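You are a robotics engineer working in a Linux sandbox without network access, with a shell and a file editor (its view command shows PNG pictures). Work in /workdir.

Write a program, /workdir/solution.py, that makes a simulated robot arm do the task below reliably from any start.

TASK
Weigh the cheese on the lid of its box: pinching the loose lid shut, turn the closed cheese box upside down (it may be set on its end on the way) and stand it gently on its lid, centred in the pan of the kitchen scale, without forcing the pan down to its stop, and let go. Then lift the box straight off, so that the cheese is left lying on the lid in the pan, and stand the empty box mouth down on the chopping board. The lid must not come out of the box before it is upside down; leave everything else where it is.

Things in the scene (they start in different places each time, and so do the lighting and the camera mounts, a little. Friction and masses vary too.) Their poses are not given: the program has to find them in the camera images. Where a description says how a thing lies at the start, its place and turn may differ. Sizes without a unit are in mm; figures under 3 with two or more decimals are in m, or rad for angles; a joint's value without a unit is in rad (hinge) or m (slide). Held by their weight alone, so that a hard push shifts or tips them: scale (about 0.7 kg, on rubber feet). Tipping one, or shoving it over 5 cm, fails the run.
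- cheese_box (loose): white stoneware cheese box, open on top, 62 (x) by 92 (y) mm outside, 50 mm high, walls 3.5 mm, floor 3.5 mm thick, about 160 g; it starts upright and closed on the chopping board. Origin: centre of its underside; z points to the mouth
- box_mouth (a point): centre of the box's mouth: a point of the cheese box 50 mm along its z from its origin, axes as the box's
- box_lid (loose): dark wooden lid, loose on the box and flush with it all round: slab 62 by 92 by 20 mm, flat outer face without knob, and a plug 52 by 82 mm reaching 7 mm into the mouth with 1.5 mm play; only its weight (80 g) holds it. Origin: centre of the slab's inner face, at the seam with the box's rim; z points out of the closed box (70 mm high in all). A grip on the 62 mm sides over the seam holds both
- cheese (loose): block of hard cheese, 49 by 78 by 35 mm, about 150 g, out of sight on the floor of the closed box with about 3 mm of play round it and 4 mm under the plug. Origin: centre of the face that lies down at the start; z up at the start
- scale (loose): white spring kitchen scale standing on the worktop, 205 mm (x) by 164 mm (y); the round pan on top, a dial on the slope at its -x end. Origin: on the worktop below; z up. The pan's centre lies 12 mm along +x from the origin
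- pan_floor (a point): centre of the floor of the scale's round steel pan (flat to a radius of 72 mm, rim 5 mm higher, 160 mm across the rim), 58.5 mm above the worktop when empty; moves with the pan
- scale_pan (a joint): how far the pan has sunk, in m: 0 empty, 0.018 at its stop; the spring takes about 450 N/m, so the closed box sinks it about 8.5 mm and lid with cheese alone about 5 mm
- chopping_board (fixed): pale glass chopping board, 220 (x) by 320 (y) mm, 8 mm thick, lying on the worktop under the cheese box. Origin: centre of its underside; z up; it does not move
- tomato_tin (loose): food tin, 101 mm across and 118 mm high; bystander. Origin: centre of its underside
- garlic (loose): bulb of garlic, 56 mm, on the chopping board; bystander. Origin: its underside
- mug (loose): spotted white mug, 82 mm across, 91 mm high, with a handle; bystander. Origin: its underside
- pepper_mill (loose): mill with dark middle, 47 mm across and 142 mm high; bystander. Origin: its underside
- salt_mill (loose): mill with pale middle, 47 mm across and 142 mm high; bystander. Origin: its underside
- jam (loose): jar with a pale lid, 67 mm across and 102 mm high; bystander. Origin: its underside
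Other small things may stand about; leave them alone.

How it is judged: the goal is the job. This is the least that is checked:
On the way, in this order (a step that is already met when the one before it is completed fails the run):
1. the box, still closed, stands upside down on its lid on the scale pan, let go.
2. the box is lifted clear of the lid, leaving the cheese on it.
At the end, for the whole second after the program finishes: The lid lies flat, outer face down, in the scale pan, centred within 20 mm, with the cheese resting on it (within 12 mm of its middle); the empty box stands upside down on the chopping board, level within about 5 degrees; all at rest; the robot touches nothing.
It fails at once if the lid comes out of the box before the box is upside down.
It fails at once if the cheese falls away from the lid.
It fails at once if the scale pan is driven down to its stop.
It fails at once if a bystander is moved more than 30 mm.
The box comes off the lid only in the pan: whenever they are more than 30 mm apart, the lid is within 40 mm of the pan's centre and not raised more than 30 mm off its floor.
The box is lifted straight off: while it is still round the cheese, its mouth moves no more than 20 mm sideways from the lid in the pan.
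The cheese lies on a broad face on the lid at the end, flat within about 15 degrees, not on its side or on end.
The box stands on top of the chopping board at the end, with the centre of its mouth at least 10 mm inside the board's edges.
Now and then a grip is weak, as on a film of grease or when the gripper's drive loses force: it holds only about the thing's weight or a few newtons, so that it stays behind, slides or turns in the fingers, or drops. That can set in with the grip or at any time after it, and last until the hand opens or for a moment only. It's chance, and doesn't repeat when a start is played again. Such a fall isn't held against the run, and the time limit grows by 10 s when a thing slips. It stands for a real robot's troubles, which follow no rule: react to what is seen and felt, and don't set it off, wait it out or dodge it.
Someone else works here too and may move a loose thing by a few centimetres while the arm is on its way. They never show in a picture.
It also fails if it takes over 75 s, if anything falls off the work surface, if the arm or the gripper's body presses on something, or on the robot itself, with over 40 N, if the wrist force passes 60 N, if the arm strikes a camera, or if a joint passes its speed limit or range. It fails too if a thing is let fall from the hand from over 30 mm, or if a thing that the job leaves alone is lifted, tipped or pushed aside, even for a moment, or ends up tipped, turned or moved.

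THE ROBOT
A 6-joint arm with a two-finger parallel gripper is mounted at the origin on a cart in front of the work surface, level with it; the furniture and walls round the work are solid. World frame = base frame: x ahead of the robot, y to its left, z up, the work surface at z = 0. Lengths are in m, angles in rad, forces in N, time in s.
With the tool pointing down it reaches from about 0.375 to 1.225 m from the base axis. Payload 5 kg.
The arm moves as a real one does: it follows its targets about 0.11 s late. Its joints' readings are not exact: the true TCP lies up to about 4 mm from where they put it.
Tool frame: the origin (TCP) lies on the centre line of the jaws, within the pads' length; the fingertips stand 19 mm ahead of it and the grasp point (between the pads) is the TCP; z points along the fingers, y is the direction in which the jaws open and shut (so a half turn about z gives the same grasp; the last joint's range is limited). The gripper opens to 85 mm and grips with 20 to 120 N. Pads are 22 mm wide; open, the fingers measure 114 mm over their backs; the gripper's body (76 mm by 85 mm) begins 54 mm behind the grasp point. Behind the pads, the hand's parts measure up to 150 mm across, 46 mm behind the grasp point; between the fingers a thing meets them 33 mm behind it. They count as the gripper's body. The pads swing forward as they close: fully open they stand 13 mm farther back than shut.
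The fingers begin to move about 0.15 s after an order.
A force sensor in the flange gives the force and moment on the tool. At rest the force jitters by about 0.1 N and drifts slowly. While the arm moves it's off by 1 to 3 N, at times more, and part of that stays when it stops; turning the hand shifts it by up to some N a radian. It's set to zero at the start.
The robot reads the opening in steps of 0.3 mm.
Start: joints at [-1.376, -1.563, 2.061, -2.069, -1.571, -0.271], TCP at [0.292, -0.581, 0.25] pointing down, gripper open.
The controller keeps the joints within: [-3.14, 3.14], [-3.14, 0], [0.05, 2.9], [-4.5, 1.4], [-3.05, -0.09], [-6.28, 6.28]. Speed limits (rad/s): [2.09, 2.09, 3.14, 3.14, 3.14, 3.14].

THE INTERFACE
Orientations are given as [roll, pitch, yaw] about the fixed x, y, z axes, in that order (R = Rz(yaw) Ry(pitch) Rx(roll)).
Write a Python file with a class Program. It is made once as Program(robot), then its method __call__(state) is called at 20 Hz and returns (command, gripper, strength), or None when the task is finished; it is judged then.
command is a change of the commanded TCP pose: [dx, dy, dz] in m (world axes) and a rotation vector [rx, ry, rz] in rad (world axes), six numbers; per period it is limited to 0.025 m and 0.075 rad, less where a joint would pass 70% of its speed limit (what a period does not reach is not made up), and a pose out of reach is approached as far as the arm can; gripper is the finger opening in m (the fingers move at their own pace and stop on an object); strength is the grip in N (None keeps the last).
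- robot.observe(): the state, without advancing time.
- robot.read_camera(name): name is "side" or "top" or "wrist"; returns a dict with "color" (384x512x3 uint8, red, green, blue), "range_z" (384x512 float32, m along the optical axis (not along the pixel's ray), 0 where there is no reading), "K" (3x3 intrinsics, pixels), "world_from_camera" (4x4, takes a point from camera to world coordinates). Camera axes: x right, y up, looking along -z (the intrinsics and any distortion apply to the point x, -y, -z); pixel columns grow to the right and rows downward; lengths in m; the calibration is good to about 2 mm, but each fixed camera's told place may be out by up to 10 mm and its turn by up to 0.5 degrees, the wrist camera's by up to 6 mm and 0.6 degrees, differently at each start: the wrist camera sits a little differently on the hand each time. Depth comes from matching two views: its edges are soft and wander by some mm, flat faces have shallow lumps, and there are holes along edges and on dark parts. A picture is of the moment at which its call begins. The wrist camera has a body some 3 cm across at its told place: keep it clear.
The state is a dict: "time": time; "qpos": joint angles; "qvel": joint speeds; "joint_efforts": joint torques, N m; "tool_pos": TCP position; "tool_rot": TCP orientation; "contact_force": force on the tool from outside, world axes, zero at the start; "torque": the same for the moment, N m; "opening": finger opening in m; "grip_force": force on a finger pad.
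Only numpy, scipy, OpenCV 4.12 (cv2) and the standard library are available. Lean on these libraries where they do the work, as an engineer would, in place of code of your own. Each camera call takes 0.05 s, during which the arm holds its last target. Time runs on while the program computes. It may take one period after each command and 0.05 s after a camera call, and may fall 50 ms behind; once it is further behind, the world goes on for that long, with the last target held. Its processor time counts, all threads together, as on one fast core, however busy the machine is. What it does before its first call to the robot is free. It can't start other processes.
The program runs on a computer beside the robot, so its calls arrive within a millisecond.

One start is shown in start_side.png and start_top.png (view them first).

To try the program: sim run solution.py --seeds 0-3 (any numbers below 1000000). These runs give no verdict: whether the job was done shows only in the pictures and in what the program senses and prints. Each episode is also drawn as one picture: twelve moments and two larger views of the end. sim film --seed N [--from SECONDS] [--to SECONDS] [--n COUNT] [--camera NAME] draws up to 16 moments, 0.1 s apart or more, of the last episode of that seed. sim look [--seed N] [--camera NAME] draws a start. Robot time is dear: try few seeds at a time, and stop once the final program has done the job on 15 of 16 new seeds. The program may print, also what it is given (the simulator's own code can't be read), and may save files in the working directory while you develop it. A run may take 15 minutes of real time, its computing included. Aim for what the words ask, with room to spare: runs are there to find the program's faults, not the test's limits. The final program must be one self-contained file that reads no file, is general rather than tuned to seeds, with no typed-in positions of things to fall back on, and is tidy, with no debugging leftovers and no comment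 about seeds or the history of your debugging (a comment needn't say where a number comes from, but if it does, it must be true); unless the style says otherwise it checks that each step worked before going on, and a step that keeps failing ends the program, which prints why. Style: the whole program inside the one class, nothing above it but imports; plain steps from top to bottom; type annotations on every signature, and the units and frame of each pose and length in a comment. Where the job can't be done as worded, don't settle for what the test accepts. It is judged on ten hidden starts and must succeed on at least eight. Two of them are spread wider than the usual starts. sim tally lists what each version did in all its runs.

View /workdir/start_side.png

View /workdir/start_top.png

```bash
cd /workdir; ls -la; sim --help; sim run --help; sim look --help; sim film --help; nproc; python3 -c "import numpy,scipy,cv2;print(numpy.__version__,scipy.__version__)"; pip list 2>/dev/null
```

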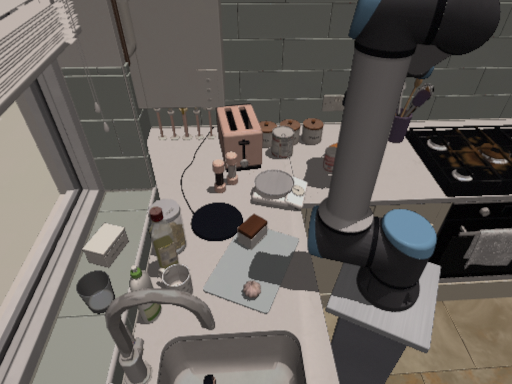

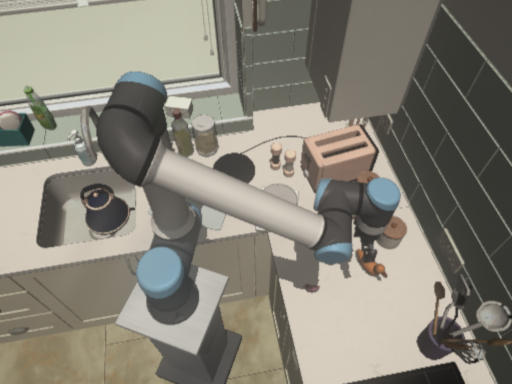

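```text
total 508
drwxr-xr-x  3 agent agent   4096 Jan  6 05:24 .
drwxr-xr-x 23 root  root    4096 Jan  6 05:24 ..
drwxr-xr-x  2 agent agent   4096 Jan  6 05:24 pics
-rw-r--r--  1 agent agent 261093 Jan  1  1970 start_side.png
-rw-r--r--  1 agent agent 242853 Jan  1  1970 start_top.png
usage: sim [-h] {run,look,film,tally} ...

positional arguments:
  {run,look,film,tally}

options:
  -h, --help            show this help message and exit
usage: sim run [-h] [--seeds SEEDS] [--film] program

positional arguments:
  program

options:
  -h, --help     show this help message and exit
  --seeds SEEDS
  --film
usage: sim look [-h] [--seed SEED] [--camera CAMERA]

options:
  -h, --help       show this help message and exit
  --seed SEED
  --camera CAMERA
usage: sim film [-h] [--seed SEED] [--from START] [--to STOP] [--n N]
                [--camera CAMERA]

options:
  -h, --help       show this help message and exit
  --seed SEED
  --from START
  --to STOP
  --n N
  --camera CAMERA
4
2.3.5 1.16.1
```

```bash
cd /workdir; mkdir -p dev; cat > dev/cap.py <<'E'
import numpy as np, pickle, os, time
class Program:
    def __init__(s, robot):
        s.r=robot
    def __call__(s, st):
        d={n:s.r.read_camera(n) for n in ("side","top","wrist")}
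        d['st']=st
        print(st)
        for n in ("side","top","wrist"): print(n,d[n]['K'],d[n]['world_from_camera'])
        i=0
        while os.path.exists(f'/workdir/dev/cap{i}.pkl'): i+=1
        pickle.dump(d,open(f'/workdir/dev/cap{i}.pkl','wb'))
        return None
E
time sim run dev/cap.py --seeds 0-0; ls dev pics; sim look --seed 1 --camera side; sim tally
```

```text
seed 0: ran (1.45 s)
  peaks (forces smoothed over 0.04 s; joint_speed as a share of its limit): {'wrist_N': 0.02, 'joint_speed': 0.0}
  printed:
    {'time': 0.0, 'qpos': array([-1.37600553, -1.56330285,  2.06121047, -2.06879809, -1.57080069,
           -0.27101425]), 'qvel': array([ 2.11229525e-04, -3.63495903e-04, -5.72456506e-04, -3.64336337e-04,
            7.08926830e-05,  1.93593787e-04]), 'joint_efforts': array([ 2.77646698e-03, -4.21694355e+01, -4.14536064e+01, -4.13304483e+00,
           -8.18885067e-03,  2.15059669e-03]), 'tool_pos': array([ 0.29193374, -0.58076658,  0.25034119]), 'tool_rot': array([ 3.14156324e+00, -8.95396654e-05, -1.10499128e+00]), 'contact_force': array([0., 0., 0.]), 'torque': array([-3.11766288e-05, -4.38665128e-04,  2.65353098e-04]), 'grip_force': 0.0, 'opening': 0.085408}
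    side [[357.87400361   0.         261.74294876]
     [  0.         357.87400361 195.87988992]
     [  0.           0.           1.        ]] [[-0.91249885  0.26104037 -0.3149663   0.07058939]
     [-0.40897765 -0.59929636  0.68817233  0.77316686]
     [-0.0091174   0.75677064  0.65361692  0.92874098]
     [ 0.          0.          0.          1.        ]]
    top [[408.06006908   0.         250.73925674]
     [  0.         408.06006908 189.94850224]
     [  0.           0.           1.        ]] [[ 0.34744538  0.7594808  -0.5499733  -0.40441263]
     [-0.93769693  0.28296214 -0.20163553 -0.45562901]
     [ 0.00248331  0.58576561  0.8104767   1.42161105]
     [ 0.          0.          0.          1.        ]]
    wrist [[302.03535301   0.         255.71375038]
     [  0.         302.03535301 193.93055778]
     [  0.           0.           1.        ]] [[-8.93385875e-01  4.33971112e-01  1.16321762e-01  3.08022409e-01]
     [-4.49290178e-01 -8.62993189e-01 -2.31043484e-01 -6.46153229e-01]
     [ 1.18690902e-04 -2.58673211e-01  9.65964883e-01  3.73064206e-01]
     [ 0.00000000e+00  0.00000000e+00  0.00000000e+00  1.00000000e+00]]
1 run
dev:
cap.py
cap0.pkl

pics:
picture: /workdir/pics/look_1.png
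version 1, dev/cap.py: 1 runs, on seeds 0; peak wrist force 0 N, highest fall 0 mm, largest shift of a thing to be left alone 0 mm
The program as it stands hasn't run.

real	0m7.050s
user	0m0.026s
sys	0m0.000s
```

```bash
cd /workdir; for s in 2 3 4 5 6 7; do sim look --seed $s --camera side; done; ls pics; python3 -c "
import cv2,numpy as np
ims=[cv2.imread(f'pics/look_{i}.png') for i in range(2,8)]
print(ims[0].shape)
cv2.imwrite('dev/m.png',np.vstack([np.hstack(ims[:3]),np.hstack(ims[3:])]))"; python3 -c "import matplotlib"
```

View /workdir/dev/m.png

```text
picture: /workdir/pics/look_2.png
picture: /workdir/pics/look_3.png
picture: /workdir/pics/look_4.png
picture: /workdir/pics/look_5.png
picture: /workdir/pics/look_6.png
picture: /workdir/pics/look_7.png
look_1.png
look_2.png
look_3.png
look_4.png
look_5.png
look_6.png
look_7.png
(384, 512, 3)
Traceback (most recent call last):
  File "<string>", line 1, in <module>
    import matplotlib
ModuleNotFoundError: No module named 'matplotlib'
```

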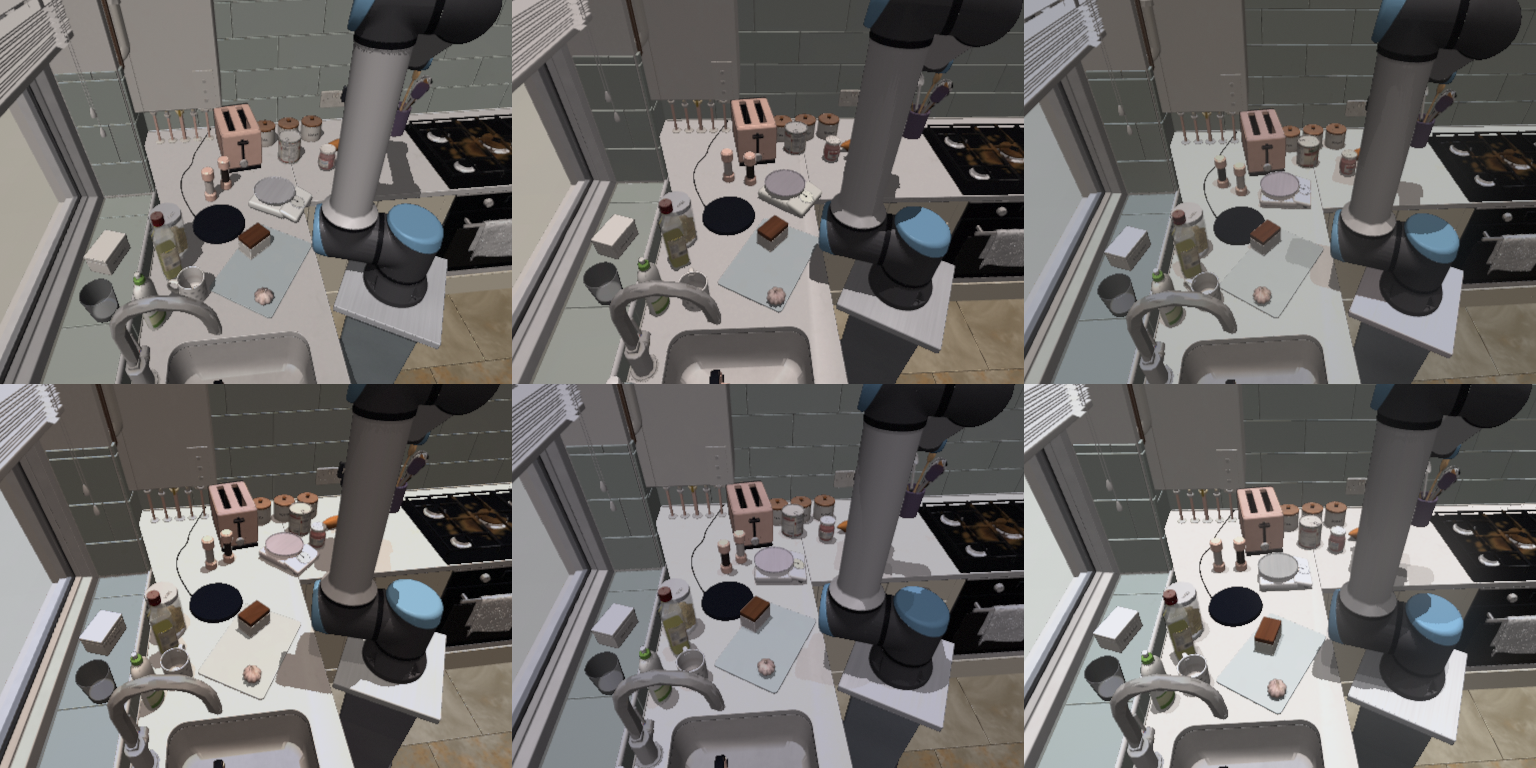

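```bash
cd /workdir; cat > dev/u.py <<'E'
import numpy as np, cv2, pickle
def cloud(c):
    K=c['K'];z=c['range_z'];v,u=np.mgrid[:z.shape[0],:z.shape[1]]
    p=np.stack([(u-K[0,2])/K[0,0]*z,-(v-K[1,2])/K[1,1]*z,-z],-1)
    T=c['world_from_camera']
    return p@T[:3,:3].T+T[:3,3], z>0
def topdown(cs,x0=-0.2,x1=1.1,y0=-1.0,y1=0.6,res=0.002,zmax=0.6,zr=(-0.02,0.2),sz=2):
    H=int((x1-x0)/res);W=int((y1-y0)/res)
    im=np.zeros((H,W,3),np.uint8);hm=im.copy()
    P=[];C=[]
    for c in cs:
        p,ok=cloud(c);ok&=(p[...,2]<zmax)&(p[...,2]>-0.1);P.append(p[ok]);C.append(c['color'][ok][:,::-1])
    P=np.vstack(P);C=np.vstack(C);o=np.argsort(P[:,2]);P=P[o];C=C[o]
    hc=cv2.applyColorMap(np.clip((P[:,2]-zr[0])/(zr[1]-zr[0])*255,0,255).astype(np.uint8)[:,None],cv2.COLORMAP_TURBO)[:,0]
    r=((x1-P[:,0])/res).astype(int);q=((y1-P[:,1])/res).astype(int)
    ok=(r>=0)&(r<H-sz)&(q>=0)&(q<W-sz)
    for a in range(sz):
      for b in range(sz):
        im[r[ok]+a,q[ok]+b]=C[ok];hm[r[ok]+a,q[ok]+b]=hc[ok]
    for I in(im,hm):
        for x in np.arange(np.ceil(x0*10)/10,x1,0.1):
            cv2.line(I,(0,int((x1-x)/res)),(8,int((x1-x)/res)),(255,255,255));cv2.putText(I,f'{x:.1f}',(10,int((x1-x)/res)+4),0,0.4,(255,255,255))
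        for y in np.arange(np.ceil(y0*10)/10,y1,0.1):
            cv2.line(I,(int((y1-y)/res),0),(int((y1-y)/res),8),(255,255,255));cv2.putText(I,f'{y:.1f}',(int((y1-y)/res)-12,20),0,0.4,(255,255,255))
    return im,hm
E
cd dev; python3 -c "
from u import *
d=pickle.load(open('cap0.pkl','rb'))
a,b=topdown([d['side'],d['top'],d['wrist']],sz=3)
cv2.imwrite('m.png',np.hstack([a,b]))
o=[]
for n in('side','top','wrist'):
  p,ok=cloud(d[n]);h=cv2.applyColorMap(np.clip((p[...,2]+.02)/.15*255,0,255).astype(np.uint8),cv2.COLORMAP_TURBO);h[~ok]=0
  o.append(np.vstack([d[n]['color'][...,::-1],h]))
cv2.imwrite('m2.png',np.hstack(o))
"
```

View /workdir/dev/m.png

View /workdir/dev/m2.png

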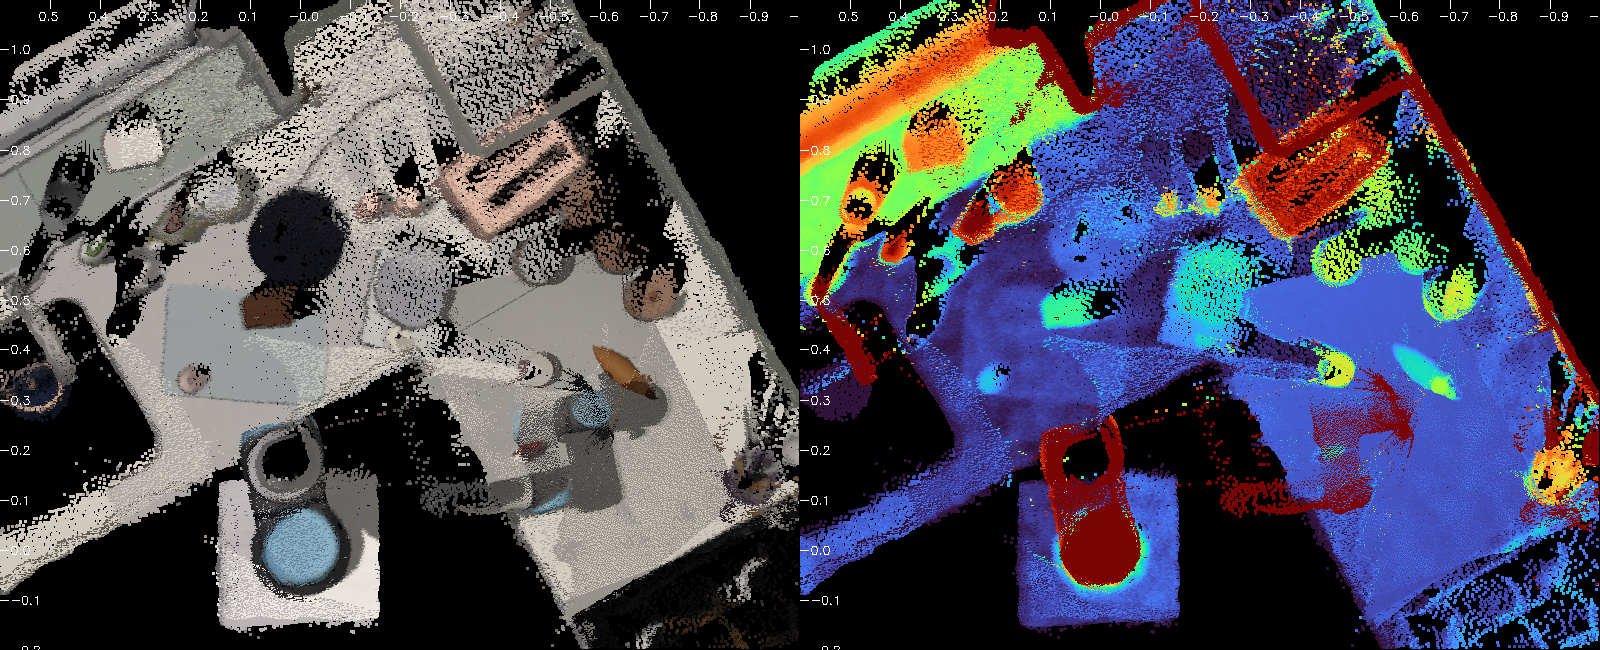

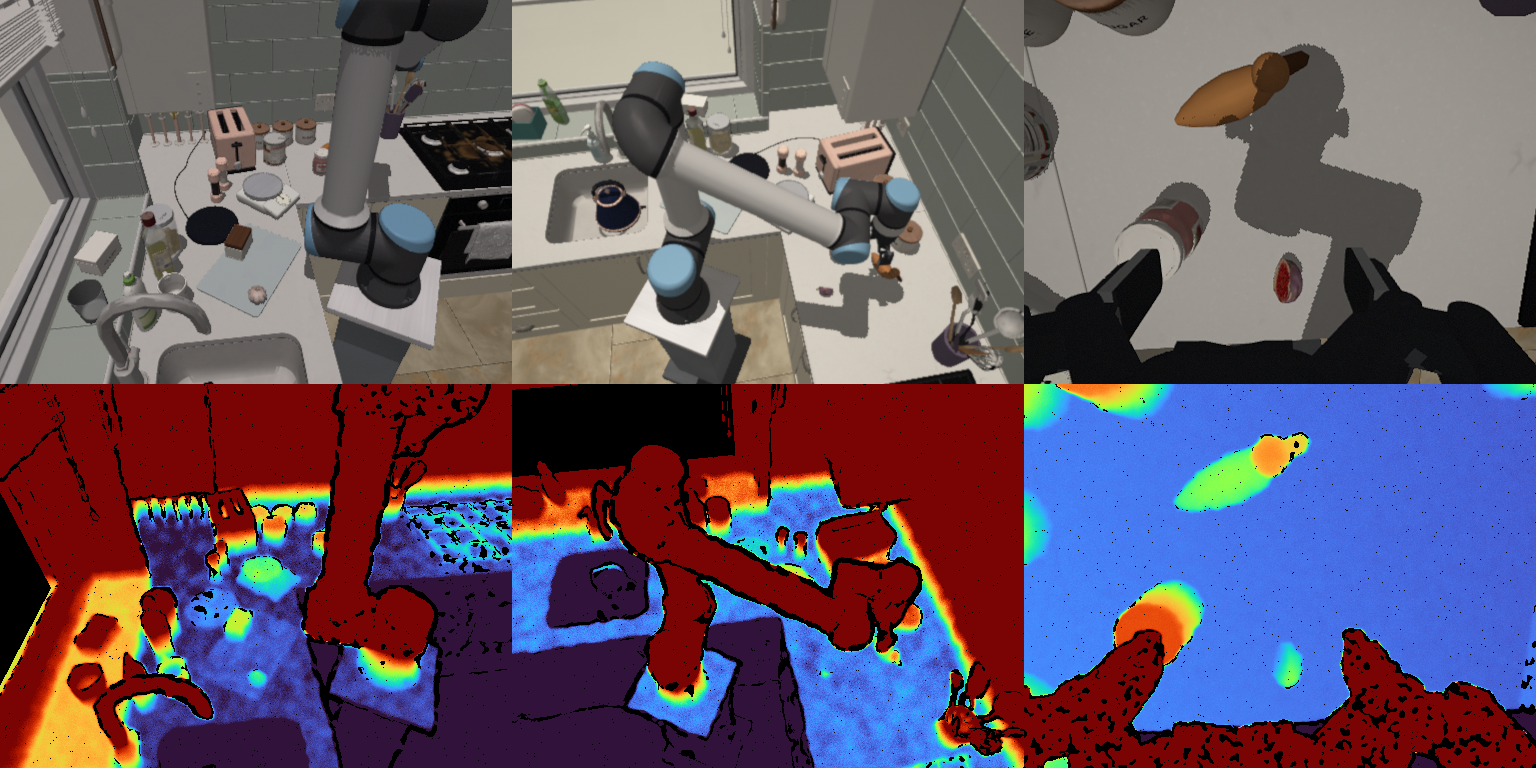

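```bash
cd /workdir/dev; cat >> u.py <<'E'
from scipy.spatial.transform import Rotation as Rot
def fk(q,all=False):
    d=[0.1807,0,0,0.17415,0.11985,0.11655];a=[0,-0.6127,-0.57155,0,0,0];al=[np.pi/2,0,0,np.pi/2,-np.pi/2,0]
    T=np.diag([-1.,-1,1,1]);o=[]
    for i in range(6):
        c,s=np.cos(q[i]),np.sin(q[i]);ca,sa=np.cos(al[i]),np.sin(al[i])
        T=T@np.array([[c,-s*ca,s*sa,a[i]*c],[s,c*ca,-c*sa,a[i]*s],[0,sa,ca,d[i]],[0,0,0,1]]);o.append(T)
    return o if all else T
def toolT(st):
    T=np.eye(4);T[:3,:3]=Rot.from_euler('xyz',st['tool_rot']).as_matrix();T[:3,3]=st['tool_pos'];return T
E
python3 -c "
from u import *
np.set_printoptions(precision=4,suppress=True)
d=pickle.load(open('cap0.pkl','rb'));st=d['st']
T=toolT(st);print(np.linalg.inv(fk(st['qpos']))@T)
print(np.linalg.inv(T)@d['wrist']['world_from_camera'])
c=dict(d['wrist']);c['world_from_camera']=np.linalg.inv(T)@c['world_from_camera']
p,ok=cloud(c);ok&=p[...,2]<0.03;P=p[ok]*1000
im=np.zeros((600,1500,3),np.uint8)
def pl(a,b,ox,oy,col):
  r=(oy-b*5).astype(int);q=(ox+a*5).astype(int);k=(r>=0)&(r<600)&(q>=0)&(q<1500);im[r[k],q[k]]=col[k]
col=cv2.applyColorMap(np.clip((P[:,0]+20)*4,0,255).astype(np.uint8)[:,None],cv2.COLORMAP_TURBO)[:,0]
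for g in range(-100,101,10):
  im[:,min(1499,max(0,450+g*5))]=40 if g else 120;im[np.clip(100-g*5,0,599)]=40 if g else 120
  if abs(g)<60: im[:,1200+g*5]=40 if g else 120
pl(P[:,1],P[:,2],450,100,col);pl(P[:,0],P[:,2],1200,100,col)
z=cv2.resize(cv2.convertScaleAbs(c['color'][200:,:500,::-1],alpha=2),None,fx=3,fy=3,interpolation=cv2.INTER_NEAREST)
cv2.imwrite('m.png',np.vstack([im,z]))
p,ok=cloud(d['wrist']);k=ok&(abs(p[...,2])<0.012);A=np.c_[p[k][:,:2]-T[:2,3],np.ones(k.sum())];s=np.linalg.lstsq(A,p[k][:,2],rcond=None)[0];print(s,np.median(abs(A@s-p[k][:,2])))
"
```

View /workdir/dev/m.png

```text
[[ 0.      1.     -0.      0.0001]
 [-1.      0.     -0.      0.0004]
 [-0.      0.      1.      0.1535]
 [ 0.      0.      0.      1.    ]]
[[ 0.0002  0.9659  0.2588  0.0657]
 [ 1.     -0.0001 -0.0001  0.015 ]
 [-0.0001  0.2588 -0.9659 -0.1227]
 [ 0.      0.      0.      1.    ]]
[0.009  0.0115 0.0009] 0.0005827409365582077
```

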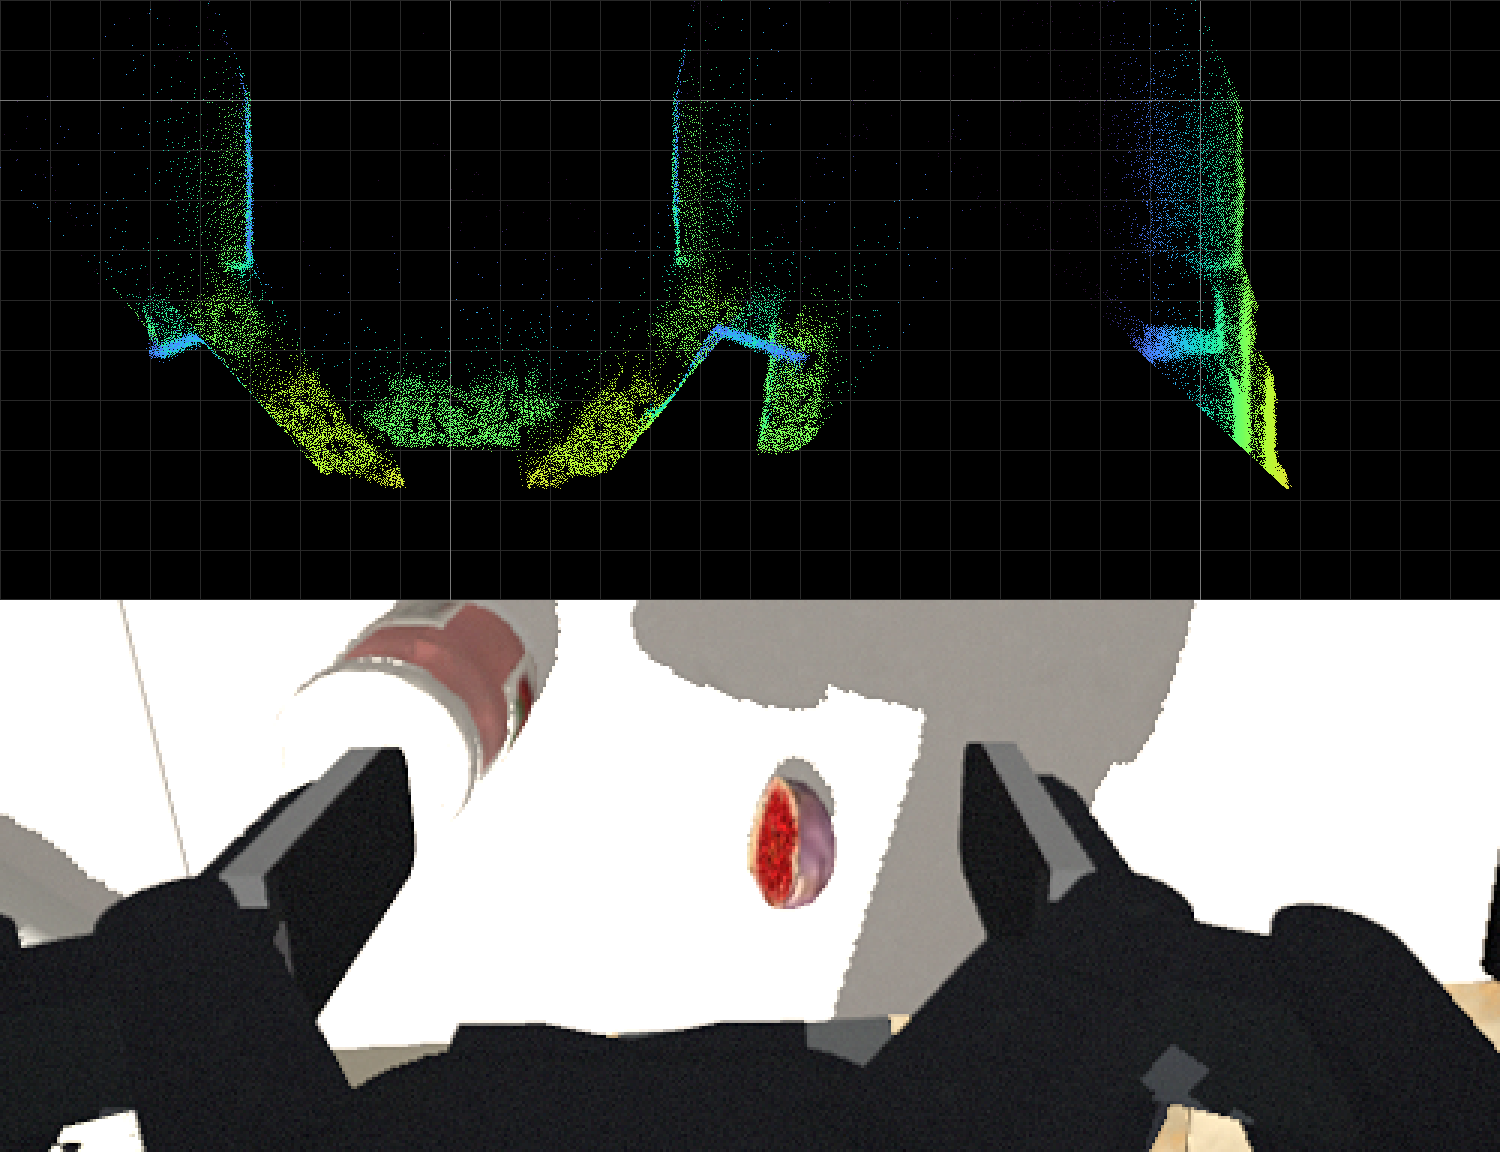

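```bash
cd /workdir; rm dev/cap0.pkl; cat > dev/cap.py <<'E'
import numpy as np, pickle, os, time
from scipy.spatial.transform import Rotation as R
class Program:
    def __init__(s, robot):
        s.r=robot; s.g=s.run(); s.log=[]; s.d={}
    def __call__(s, st):
        s.st=st; s.log.append(st)
        return next(s.g,None)
    def mv(s,p,r,T):
        p0,r0=s.p,s.R; w=(r*r0.inv()).as_rotvec(); n=int(T*20);f0=0
        for i in range(1,n+1):
            t=i/n;f=t*t*(3-2*t)
            yield np.r_[(np.array(p)-p0)*(f-f0),w*(f-f0)],0.085,None
            f0=f
        s.p,s.R=np.array(p),r
        for i in range(8): yield np.zeros(6),0.085,None
        print(s.st['tool_pos']-s.p,s.st['contact_force'])
    def snap(s,k,names):
        s.d[k]={n:s.r.read_camera(n) for n in names}; s.d[k]['st']=s.r.observe()
    def run(s):
        s.p=s.st['tool_pos'];s.R=R.from_euler('xyz',s.st['tool_rot'])
        s.snap('start',("side","top","wrist"))
        down=R.from_euler('xyz',[np.pi,0,-np.pi/2])
        yield from s.mv([.52,-.2,.25],down,2)
        s.snap('pan',("wrist",))
        yield from s.mv([.44,.08,.25],down,1.3)
        s.snap('box',("side","top","wrist"))
        i=0
        while os.path.exists(f'/workdir/dev/cap{i}.pkl'): i+=1
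        s.d['log']=s.log
        pickle.dump(s.d,open(f'/workdir/dev/cap{i}.pkl','wb'))
E
time sim run dev/cap.py --seeds 0-5; cd dev; python3 -c "
from u import *
o=[]
for i in range(6):
  d=pickle.load(open(f'cap{i}.pkl','rb'));r=[]
  for k in('pan','box'):
    c=d[k]['wrist'];p,ok=cloud(c);h=cv2.applyColorMap(np.clip((p[...,2]+.01)/.1*255,0,255).astype(np.uint8),cv2.COLORMAP_TURBO);h[~ok]=0
    r+=[c['color'][...,::-1],h]
  o.append(np.hstack(r))
cv2.imwrite('m.png',np.vstack(o[:3]));cv2.imwrite('m2.png',np.vstack(o[3:]))
"
```

View /workdir/dev/m.png

View /workdir/dev/m2.png

```text
seed 0: ran (5.75 s)
  peaks (forces smoothed over 0.04 s; joint_speed as a share of its limit): {'wrist_N': 1.26, 'joint_speed': 0.28}
  printed:
    [ 5.80965468e-06 -4.03410707e-06 -2.04348088e-06] [ 3.93400965 -2.3343039  -0.51178581]
    [3.13598975e-06 2.73534037e-06 9.20321467e-06] [ 4.4946016  -1.99489322  0.12498751]
seed 1: ran (5.75 s)
  peaks (forces smoothed over 0.04 s; joint_speed as a share of its limit): {'wrist_N': 1.27, 'joint_speed': 0.28}
  printed:
    [ 3.19710949e-06  9.11086457e-06 -6.16584635e-08] [-3.27610712 -1.28485709 -0.05538159]
    [-6.45051983e-06  8.52877305e-06 -2.44452007e-06] [-3.34326167 -1.35306933 -0.23768552]
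seed 2: ran (5.75 s)
  peaks (forces smoothed over 0.04 s; joint_speed as a share of its limit): {'wrist_N': 1.26, 'joint_speed': 0.28}
  printed:
    [ 6.86043930e-07 -1.45742090e-06  1.05547971e-05] [-1.0113443  -1.42868255 -0.03946024]
    [-1.69278131e-06  4.67491560e-06  9.97704556e-06] [-0.27132557 -2.05461282  0.09049601]
seed 3: ran (5.75 s)
  peaks (forces smoothed over 0.04 s; joint_speed as a share of its limit): {'wrist_N': 1.26, 'joint_speed': 0.28}; upsets: ['scale was moved 25 mm at 1.3 s']
  printed:
    [-5.52409460e-06  2.76852960e-06 -1.90968576e-06] [ 0.09503914 -1.3322783  -0.31750597]
    [-8.76188347e-06  2.61285816e-06 -1.45502227e-06] [ 0.54362978 -1.1519716   0.11648055]
seed 4: ran (5.75 s)
  peaks (forces smoothed over 0.04 s; joint_speed as a share of its limit): {'wrist_N': 1.26, 'joint_speed': 0.28}
  printed:
    [-5.47648492e-06 -9.20734063e-06  1.17156439e-06] [-1.03898895  2.27374718  0.02560737]
    [-3.31511761e-06 -1.50036190e-06 -1.02373595e-06] [-0.72124959  1.96922161 -0.08099435]
seed 5: ran (5.75 s)
  peaks (forces smoothed over 0.04 s; joint_speed as a share of its limit): {'wrist_N': 1.26, 'joint_speed': 0.28}
  printed:
    [-2.38726865e-06  6.67050759e-06 -6.25932830e-06] [1.63504569 0.01369005 0.18544819]
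    [-3.08115069e-06  7.52807149e-06  1.84913933e-06] [ 1.94123017 -0.5639524   0.29802309]
seed 0 drawn, picture: /workdir/pics/film_7_0.png
seed 1 drawn, picture: /workdir/pics/film_7_1.png
seed 2 drawn, picture: /workdir/pics/film_7_2.png
seed 3 drawn, picture: /workdir/pics/film_7_3.png
seed 4 drawn, picture: /workdir/pics/film_7_4.png
seed 5 drawn, picture: /workdir/pics/film_7_5.png
6 run

real	0m29.749s
user	0m0.025s
sys	0m0.000s
```

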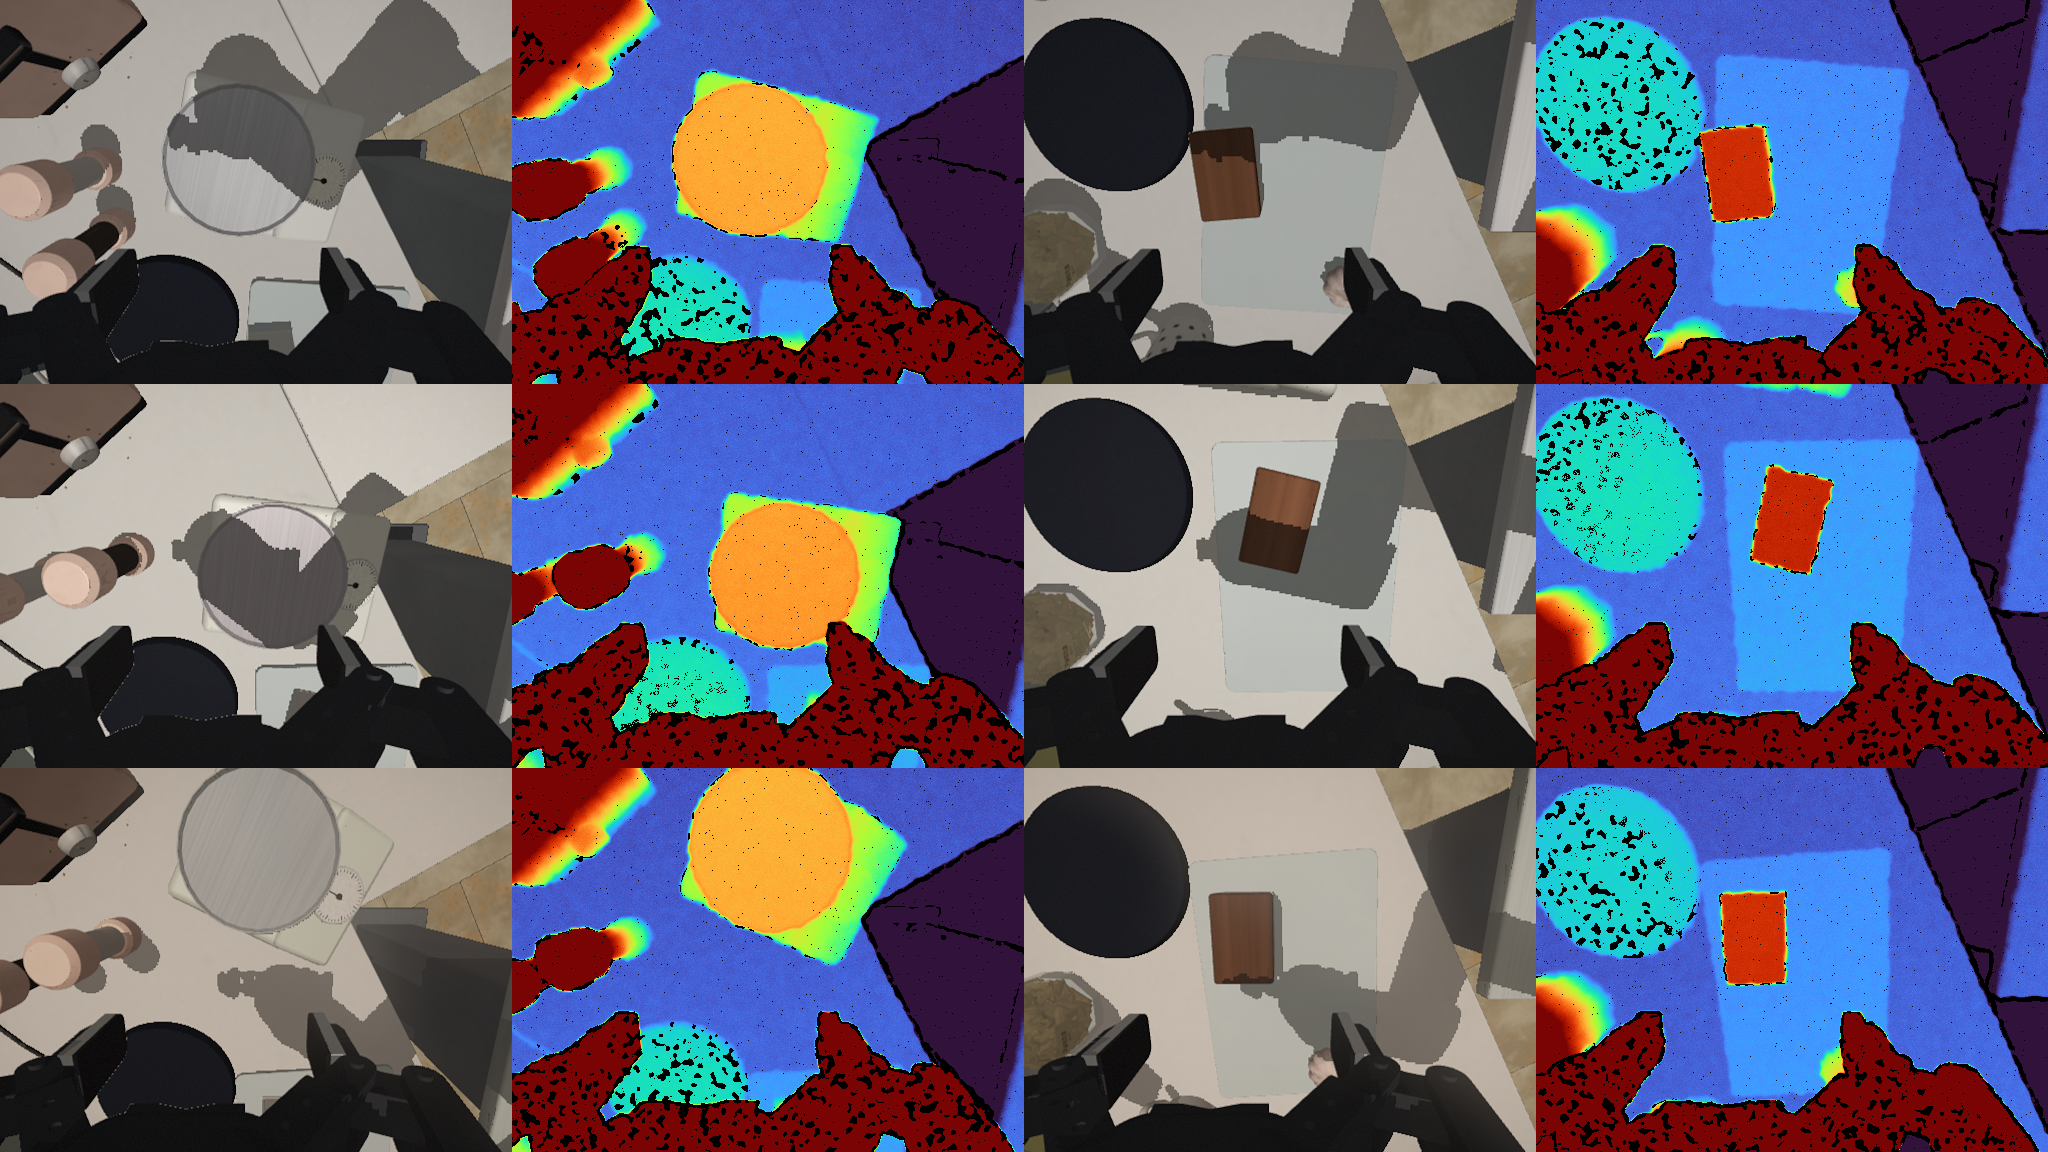

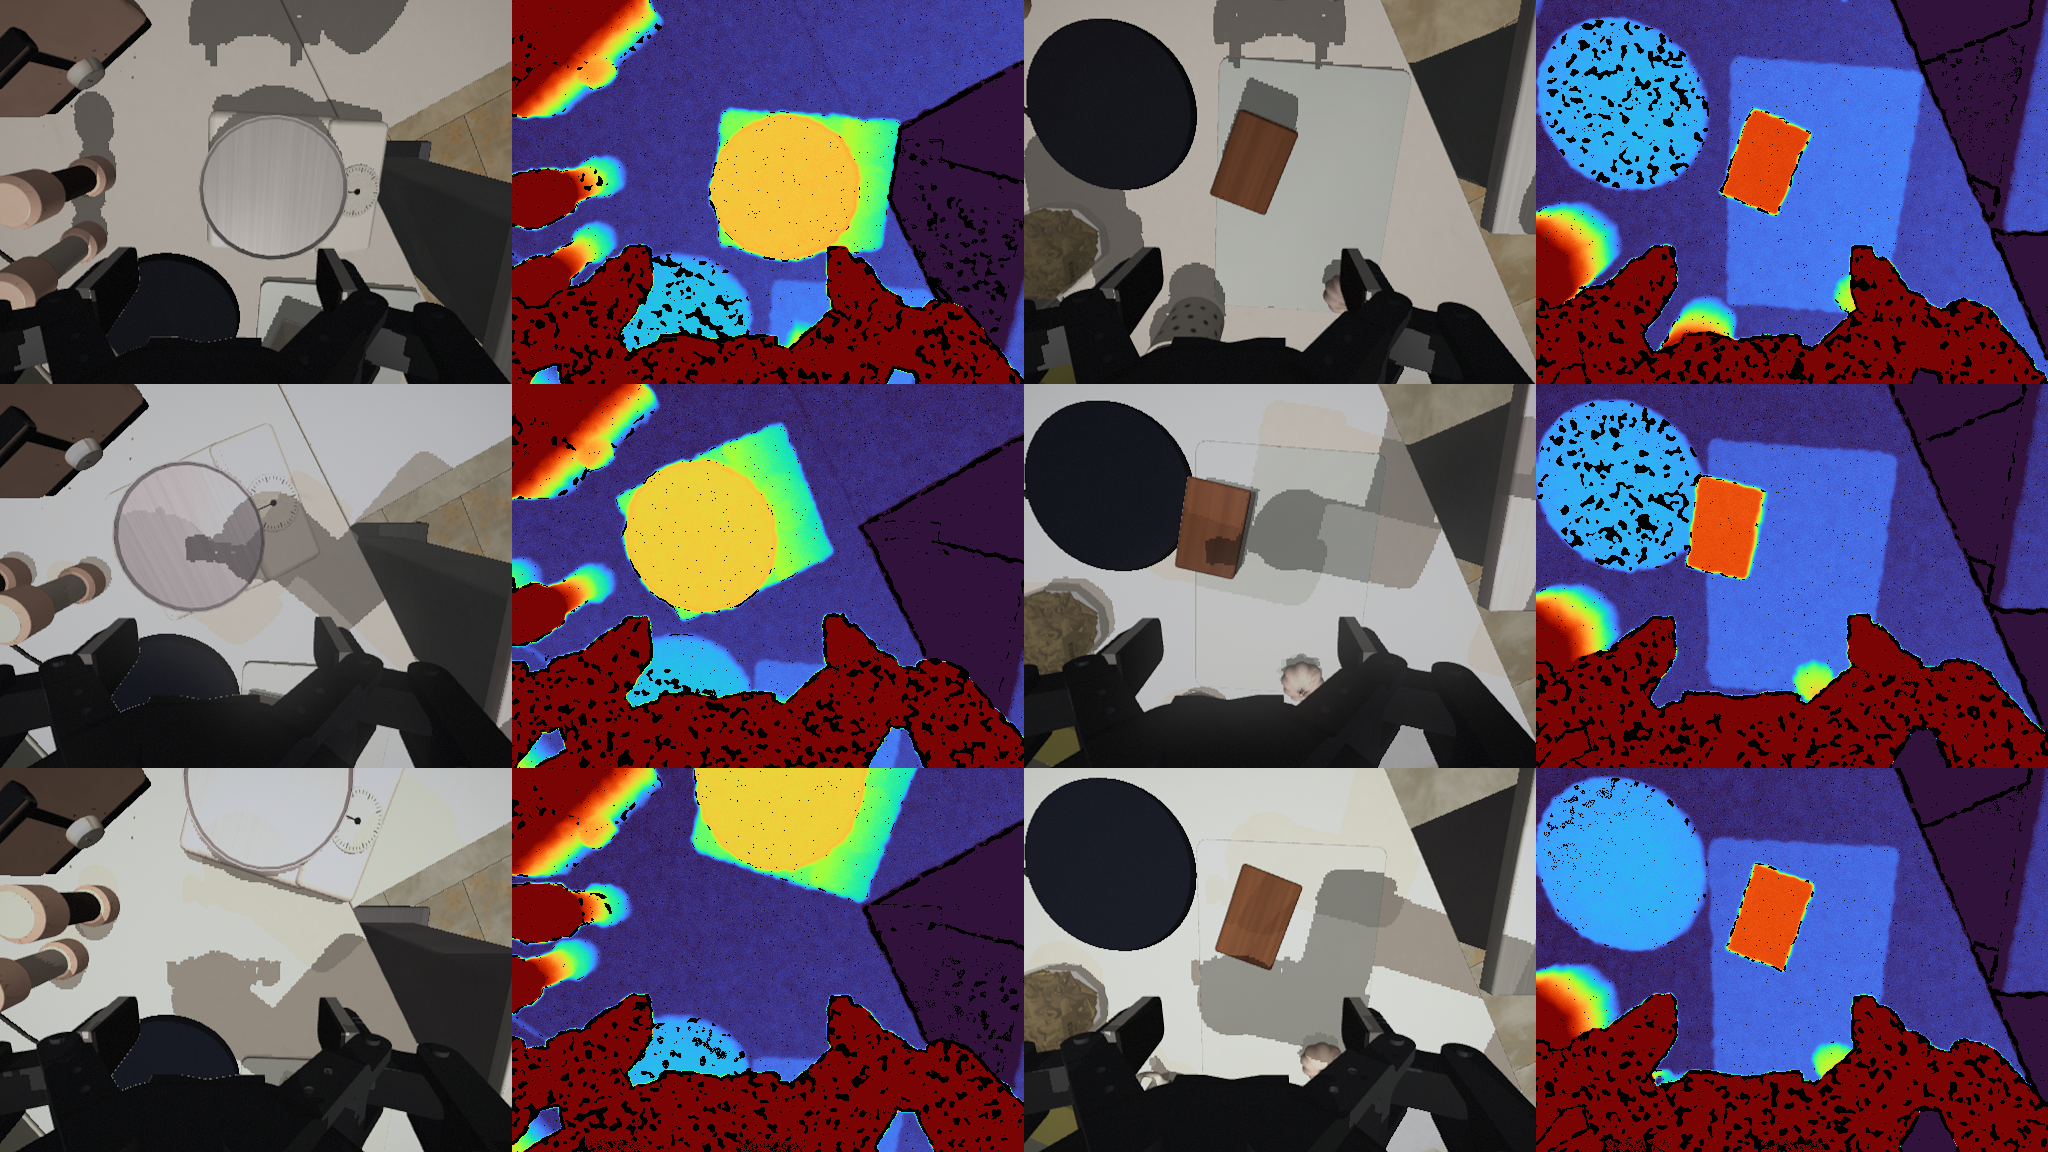

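```bash
cd /workdir/dev; cat > a.py <<'E'
from u import *
np.set_printoptions(precision=2,suppress=True,linewidth=200)
def plane(p):
    k=abs(p[:,2])<0.012
    for t in (0.004,0.003,0.002,0.002):
        A=np.c_[p[:,:2],np.ones(len(p))];s=np.linalg.lstsq(A[k],p[k,2],rcond=None)[0];r=p[:,2]-A@s;k=abs(r)<t
    return s
for i in range(6):
  d=pickle.load(open(f'cap{i}.pkl','rb'))
  for k in('start','pan','box'):
    T=toolT(d[k]['st']);c=dict(d[k]['wrist']);pw,ok=cloud(c);s=plane((pw[ok]-[*T[:2,3],0])[::7])
    c['world_from_camera']=np.linalg.inv(T)@c['world_from_camera'];cam=c['world_from_camera'][:3,3]
    p,ok=cloud(c);P=p[ok&(p[...,2]<0.03)]*1000
    o=[]
    for sg in(-1,1):
      Q=P[(abs(sg*P[:,1]-45)<14)&(P[:,2]>-24)&(P[:,2]<-8)]
      y=np.median(Q[(abs(Q[:,0])<4),1])
      x=np.median(Q[(sg*(Q[:,1]-y)>2)&(sg*(Q[:,1]-y)<6),0])
      L=P[(sg*(P[:,1]-y)>2)&(sg*(P[:,1]-y)<5)&(P[:,0]<x-2)&(P[:,0]>x-10)&(P[:,2]>-40)&(P[:,2]<-22)]
      F=P[(abs(P[:,1]-y)<.7)&(abs(P[:,0]-x+5)<3)&(P[:,2]>-42)]
      o+=[y,x,np.median(L[:,2]) if len(L) else 0,len(L),np.percentile(F[:,2],1)]
    n=T[:3,:3].T@np.array([s[0],s[1],0])
    print(i,k[:3],np.array(o),'w %.2f'%(o[5]-o[0]),'tilt',np.degrees(n[:2]),'z0 %.1f'%(s[2]*1e3),cam*1000)
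d=pickle.load(open(f'cap0.pkl','rb'))
for s in d['log'][::3]: print(round(s['time'],2),s['tool_pos'],s['contact_force'],s['torque']*100,s['joint_efforts'])
E
python3 a.py
```

```text
0 sta [-40.28   7.83 -33.18  54.   -37.75  45.22   8.15 -32.08   8.   -34.38] w 85.50 tilt [-0.35 -0.77] z0 0.7 [  65.65   15.   -122.71]
0 pan [-40.26   7.83 -32.93  50.   -37.34  45.24   8.02 -32.06   7.   -34.53] w 85.50 tilt [-0.43 -0.32] z0 0.7 [  65.65   15.   -122.71]
0 box [-40.05   7.92 -33.13  61.   -37.74  45.58   8.06 -31.37   2.   -33.36] w 85.64 tilt [-0.34 -0.16] z0 0.7 [  65.65   15.   -122.71]
1 sta [-41.99  11.69 -34.31  53.   -38.48  43.14  11.79 -33.07   4.   -34.07] w 85.13 tilt [-0.4  -0.56] z0 2.9 [  65.66   15.   -122.71]
1 pan [-41.74  11.69 -33.97  55.   -38.18  43.14  11.82 -33.06   2.   -34.92] w 84.87 tilt [-0.5  -0.11] z0 2.8 [  65.66   15.   -122.71]
1 box [-41.73  11.7  -34.09  62.   -37.38  42.99  11.73 -33.02   8.   -35.77] w 84.72 tilt [-0.36  0.05] z0 2.8 [  65.65   15.   -122.71]
2 sta [-46.23   8.58 -32.27  59.   -35.94  39.07   9.05 -31.45   5.   -32.76] w 85.31 tilt [-0.38 -0.42] z0 0.6 [  65.65   14.99 -122.71]
2 pan [-45.95   8.77 -32.39  74.   -34.98  39.06   8.98 -31.6    3.   -33.7 ] w 85.01 tilt [-0.47  0.03] z0 0.6 [  65.66   14.99 -122.72]
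2 box [-45.96   8.77 -31.86  62.   -35.19  39.05   8.97 -31.86   5.   -34.61] w 85.01 tilt [-0.38  0.18] z0 0.6 [  65.65   15.   -122.71]
3 sta [-41.75   6.49 -29.51  55.   -31.4   51.4    2.13   0.     0.    25.55] w 93.15 tilt [-0.22 -0.02] z0 -4.2 [  65.65   14.99 -122.72]
3 pan [-41.58   6.44 -29.37  74.   -31.76  44.38   6.23 -28.57   1.   -31.29] w 85.96 tilt [-0.33  0.43] z0 -4.3 [  65.66   14.99 -122.71]
3 box [-41.73   6.41 -29.26  62.   -31.17  52.85   1.92   0.     0.   -42.  ] w 94.58 tilt [-0.42  0.31] z0 -3.4 [  65.65   14.99 -122.71]
4 sta [-42.06  12.18 -26.48  48.   -27.93  43.06  12.82 -25.03   1.   -27.53] w 85.12 tilt [-0.41 -0.41] z0 -5.4 [  65.66   14.99 -122.71]
4 pan [-41.78  12.03 -26.29  45.   -28.14  43.15  12.58   0.     0.   -27.07] w 84.93 tilt [-0.5   0.04] z0 -5.5 [  65.65   14.99 -122.71]
4 box [-42.02  12.17 -26.31  37.   -29.86  43.27  12.66   0.     0.   -27.23] w 85.29 tilt [-1.23 -1.11] z0 -0.4 [  65.66   15.   -122.71]
5 sta [-41.36  15.4  -27.55  32.   -29.28  44.67  14.97 -28.02   1.   -30.04] w 86.03 tilt [-0.22 -0.25] z0 -5.8 [  65.65   14.99 -122.71]
5 pan [-40.99  15.5  -27.68  30.   -28.6   44.67  15.08 -28.08   1.   -30.07] w 85.66 tilt [-0.3  0.2] z0 -5.9 [  65.65   14.99 -122.71]
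5 box [-41.02  15.69 -27.5   46.   -29.78  44.09  14.93 -28.12   3.   -29.76] w 85.11 tilt [-1.1  -1.11] z0 -0.4 [  65.65   14.99 -122.71]
0.0 [ 0.29 -0.58  0.25] [0. 0. 0.] [-0.   -0.04  0.03] [  0.   -42.17 -41.45  -4.13  -0.01   0.  ]
0.3 [ 0.29 -0.58  0.25] [-0.97 -0.99  0.14] [-12.03   6.83  -0.87] [  4.8  -46.51 -39.77  -4.05   0.07   0.66]
0.45 [ 0.3  -0.57  0.25] [-0.15 -1.    0.73] [-11.42   7.73  -0.15] [  5.12 -45.55 -39.84  -4.04   0.08   0.7 ]
0.6 [ 0.31 -0.55  0.25] [-1.26 -1.35 -0.1 ] [-11.1    4.7    0.12] [  4.34 -42.25 -40.24  -4.01   0.07   0.6 ]
0.75 [ 0.33 -0.52  0.25] [-1.87 -2.07  1.15] [-7.53  2.62  0.2 ] [  3.53 -38.26 -40.93  -4.04   0.04   0.5 ]
0.9 [ 0.35 -0.49  0.25] [-0.22 -1.81 -0.41] [-6.06  0.51 -0.45] [  2.68 -33.89 -41.48  -4.06   0.04   0.37]
1.05 [ 0.37 -0.45  0.25] [ 1.1  -0.78  0.32] [-4.91 -2.77 -1.15] [  1.67 -29.66 -41.98  -4.1    0.02   0.23]
1.2 [ 0.4  -0.41  0.25] [ 3.24  0.48 -0.85] [-4.24 -6.   -1.42] [  0.43 -26.07 -42.36  -4.14  -0.     0.08]
1.35 [ 0.42 -0.36  0.25] [ 1.71  0.14 -2.19] [-3.33 -8.24 -1.87] [ -1.03 -23.57 -42.63  -4.18  -0.02  -0.12]
1.5 [ 0.45 -0.32  0.25] [ 3.38  0.27 -0.18] [ -0.79 -10.52  -0.43] [ -2.61 -22.38 -42.6   -4.16  -0.04  -0.35]
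1.65 [ 0.47 -0.28  0.25] [ 3.9  -0.04  1.27] [  0.23 -13.64  -0.67] [ -4.14 -22.5  -42.47  -4.18  -0.06  -0.56]
1.8 [ 0.49 -0.25  0.25] [ 3.09 -0.78 -0.45] [ -0.55 -15.34  -0.66] [ -5.5  -23.56 -42.23  -4.17  -0.08  -0.77]
1.95 [ 0.51 -0.22  0.25] [ 5.92 -1.31 -0.55] [  2.58 -17.6   -0.4 ] [ -6.61 -25.05 -41.93  -4.14  -0.11  -0.94]
2.1 [ 0.52 -0.21  0.25] [ 4.27 -1.44  0.5 ] [  2.82 -18.06  -1.4 ] [ -7.57 -26.32 -41.69  -4.12  -0.13  -1.1 ]
2.25 [ 0.52 -0.2   0.25] [ 4.11 -1.66  0.07] [ -2.21 -15.51  -1.15] [ -3.71 -26.65 -41.68  -4.12  -0.07  -0.51]
2.4 [ 0.52 -0.2   0.25] [ 3.92 -1.86 -0.19] [ -7.08 -11.71  -1.62] [ -0.27 -26.55 -41.74  -4.13  -0.01  -0.04]
2.55 [ 0.52 -0.2   0.25] [ 3.93 -2.33 -0.51] [ -7.28 -12.35  -0.89] [ -0.01 -26.53 -41.74  -4.13  -0.    -0.01]
2.75 [ 0.52 -0.2   0.25] [ 4.59 -2.91 -0.75] [-24.04 -17.37  -1.74] [  6.79 -34.29 -39.13  -3.89   0.09   0.5 ]
2.9 [ 0.51 -0.18  0.25] [ 5.53 -4.18  0.26] [-22.15 -18.24  -0.82] [  6.84 -31.85 -39.89  -3.92   0.09   0.53]
3.05 [ 0.51 -0.15  0.25] [ 4.65 -4.37  1.19] [-18.3  -18.91  -1.12] [  5.35 -25.18 -40.91  -3.94   0.06   0.48]
3.2 [ 0.49 -0.11  0.25] [ 3.97 -3.65 -0.18] [-12.96 -14.53  -0.84] [  3.54 -17.69 -42.22  -4.05   0.03   0.38]
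3.35 [ 0.48 -0.06  0.25] [ 3.95 -4.3   0.47] [ -8.65 -14.28  -1.36] [  1.11 -10.64 -43.29  -4.17  -0.     0.19]
3.5 [ 0.47 -0.01  0.25] [ 5.5  -1.29 -1.26] [ -3.28 -12.21  -0.42] [ -2.19  -5.36 -43.99  -4.29  -0.05  -0.11]
3.65 [0.46 0.03 0.25] [ 3.39 -1.65 -0.82] [  2.18 -10.28  -1.09] [ -6.15  -2.66 -44.29  -4.34  -0.09  -0.51]
3.8 [0.45 0.06 0.25] [ 4.73 -1.81  0.6 ] [ 6.85 -8.87 -0.67] [-10.16  -2.11 -44.23  -4.32  -0.14  -0.92]
3.95 [0.44 0.08 0.25] [ 4.1  -0.77 -0.37] [ 6.9  -9.37 -1.02] [-10.75  -2.98 -43.99  -4.21  -0.15  -1.  ]
4.1 [0.44 0.08 0.25] [ 4.35 -2.24 -0.04] [ -5.62 -13.13  -0.81] [ -1.18  -6.13 -43.18  -4.14  -0.02  -0.11]
4.25 [0.44 0.08 0.25] [ 4.56 -1.9   0.03] [ -7.2  -14.13  -0.92] [ -0.06  -6.45 -43.11  -4.13  -0.01  -0.01]
```

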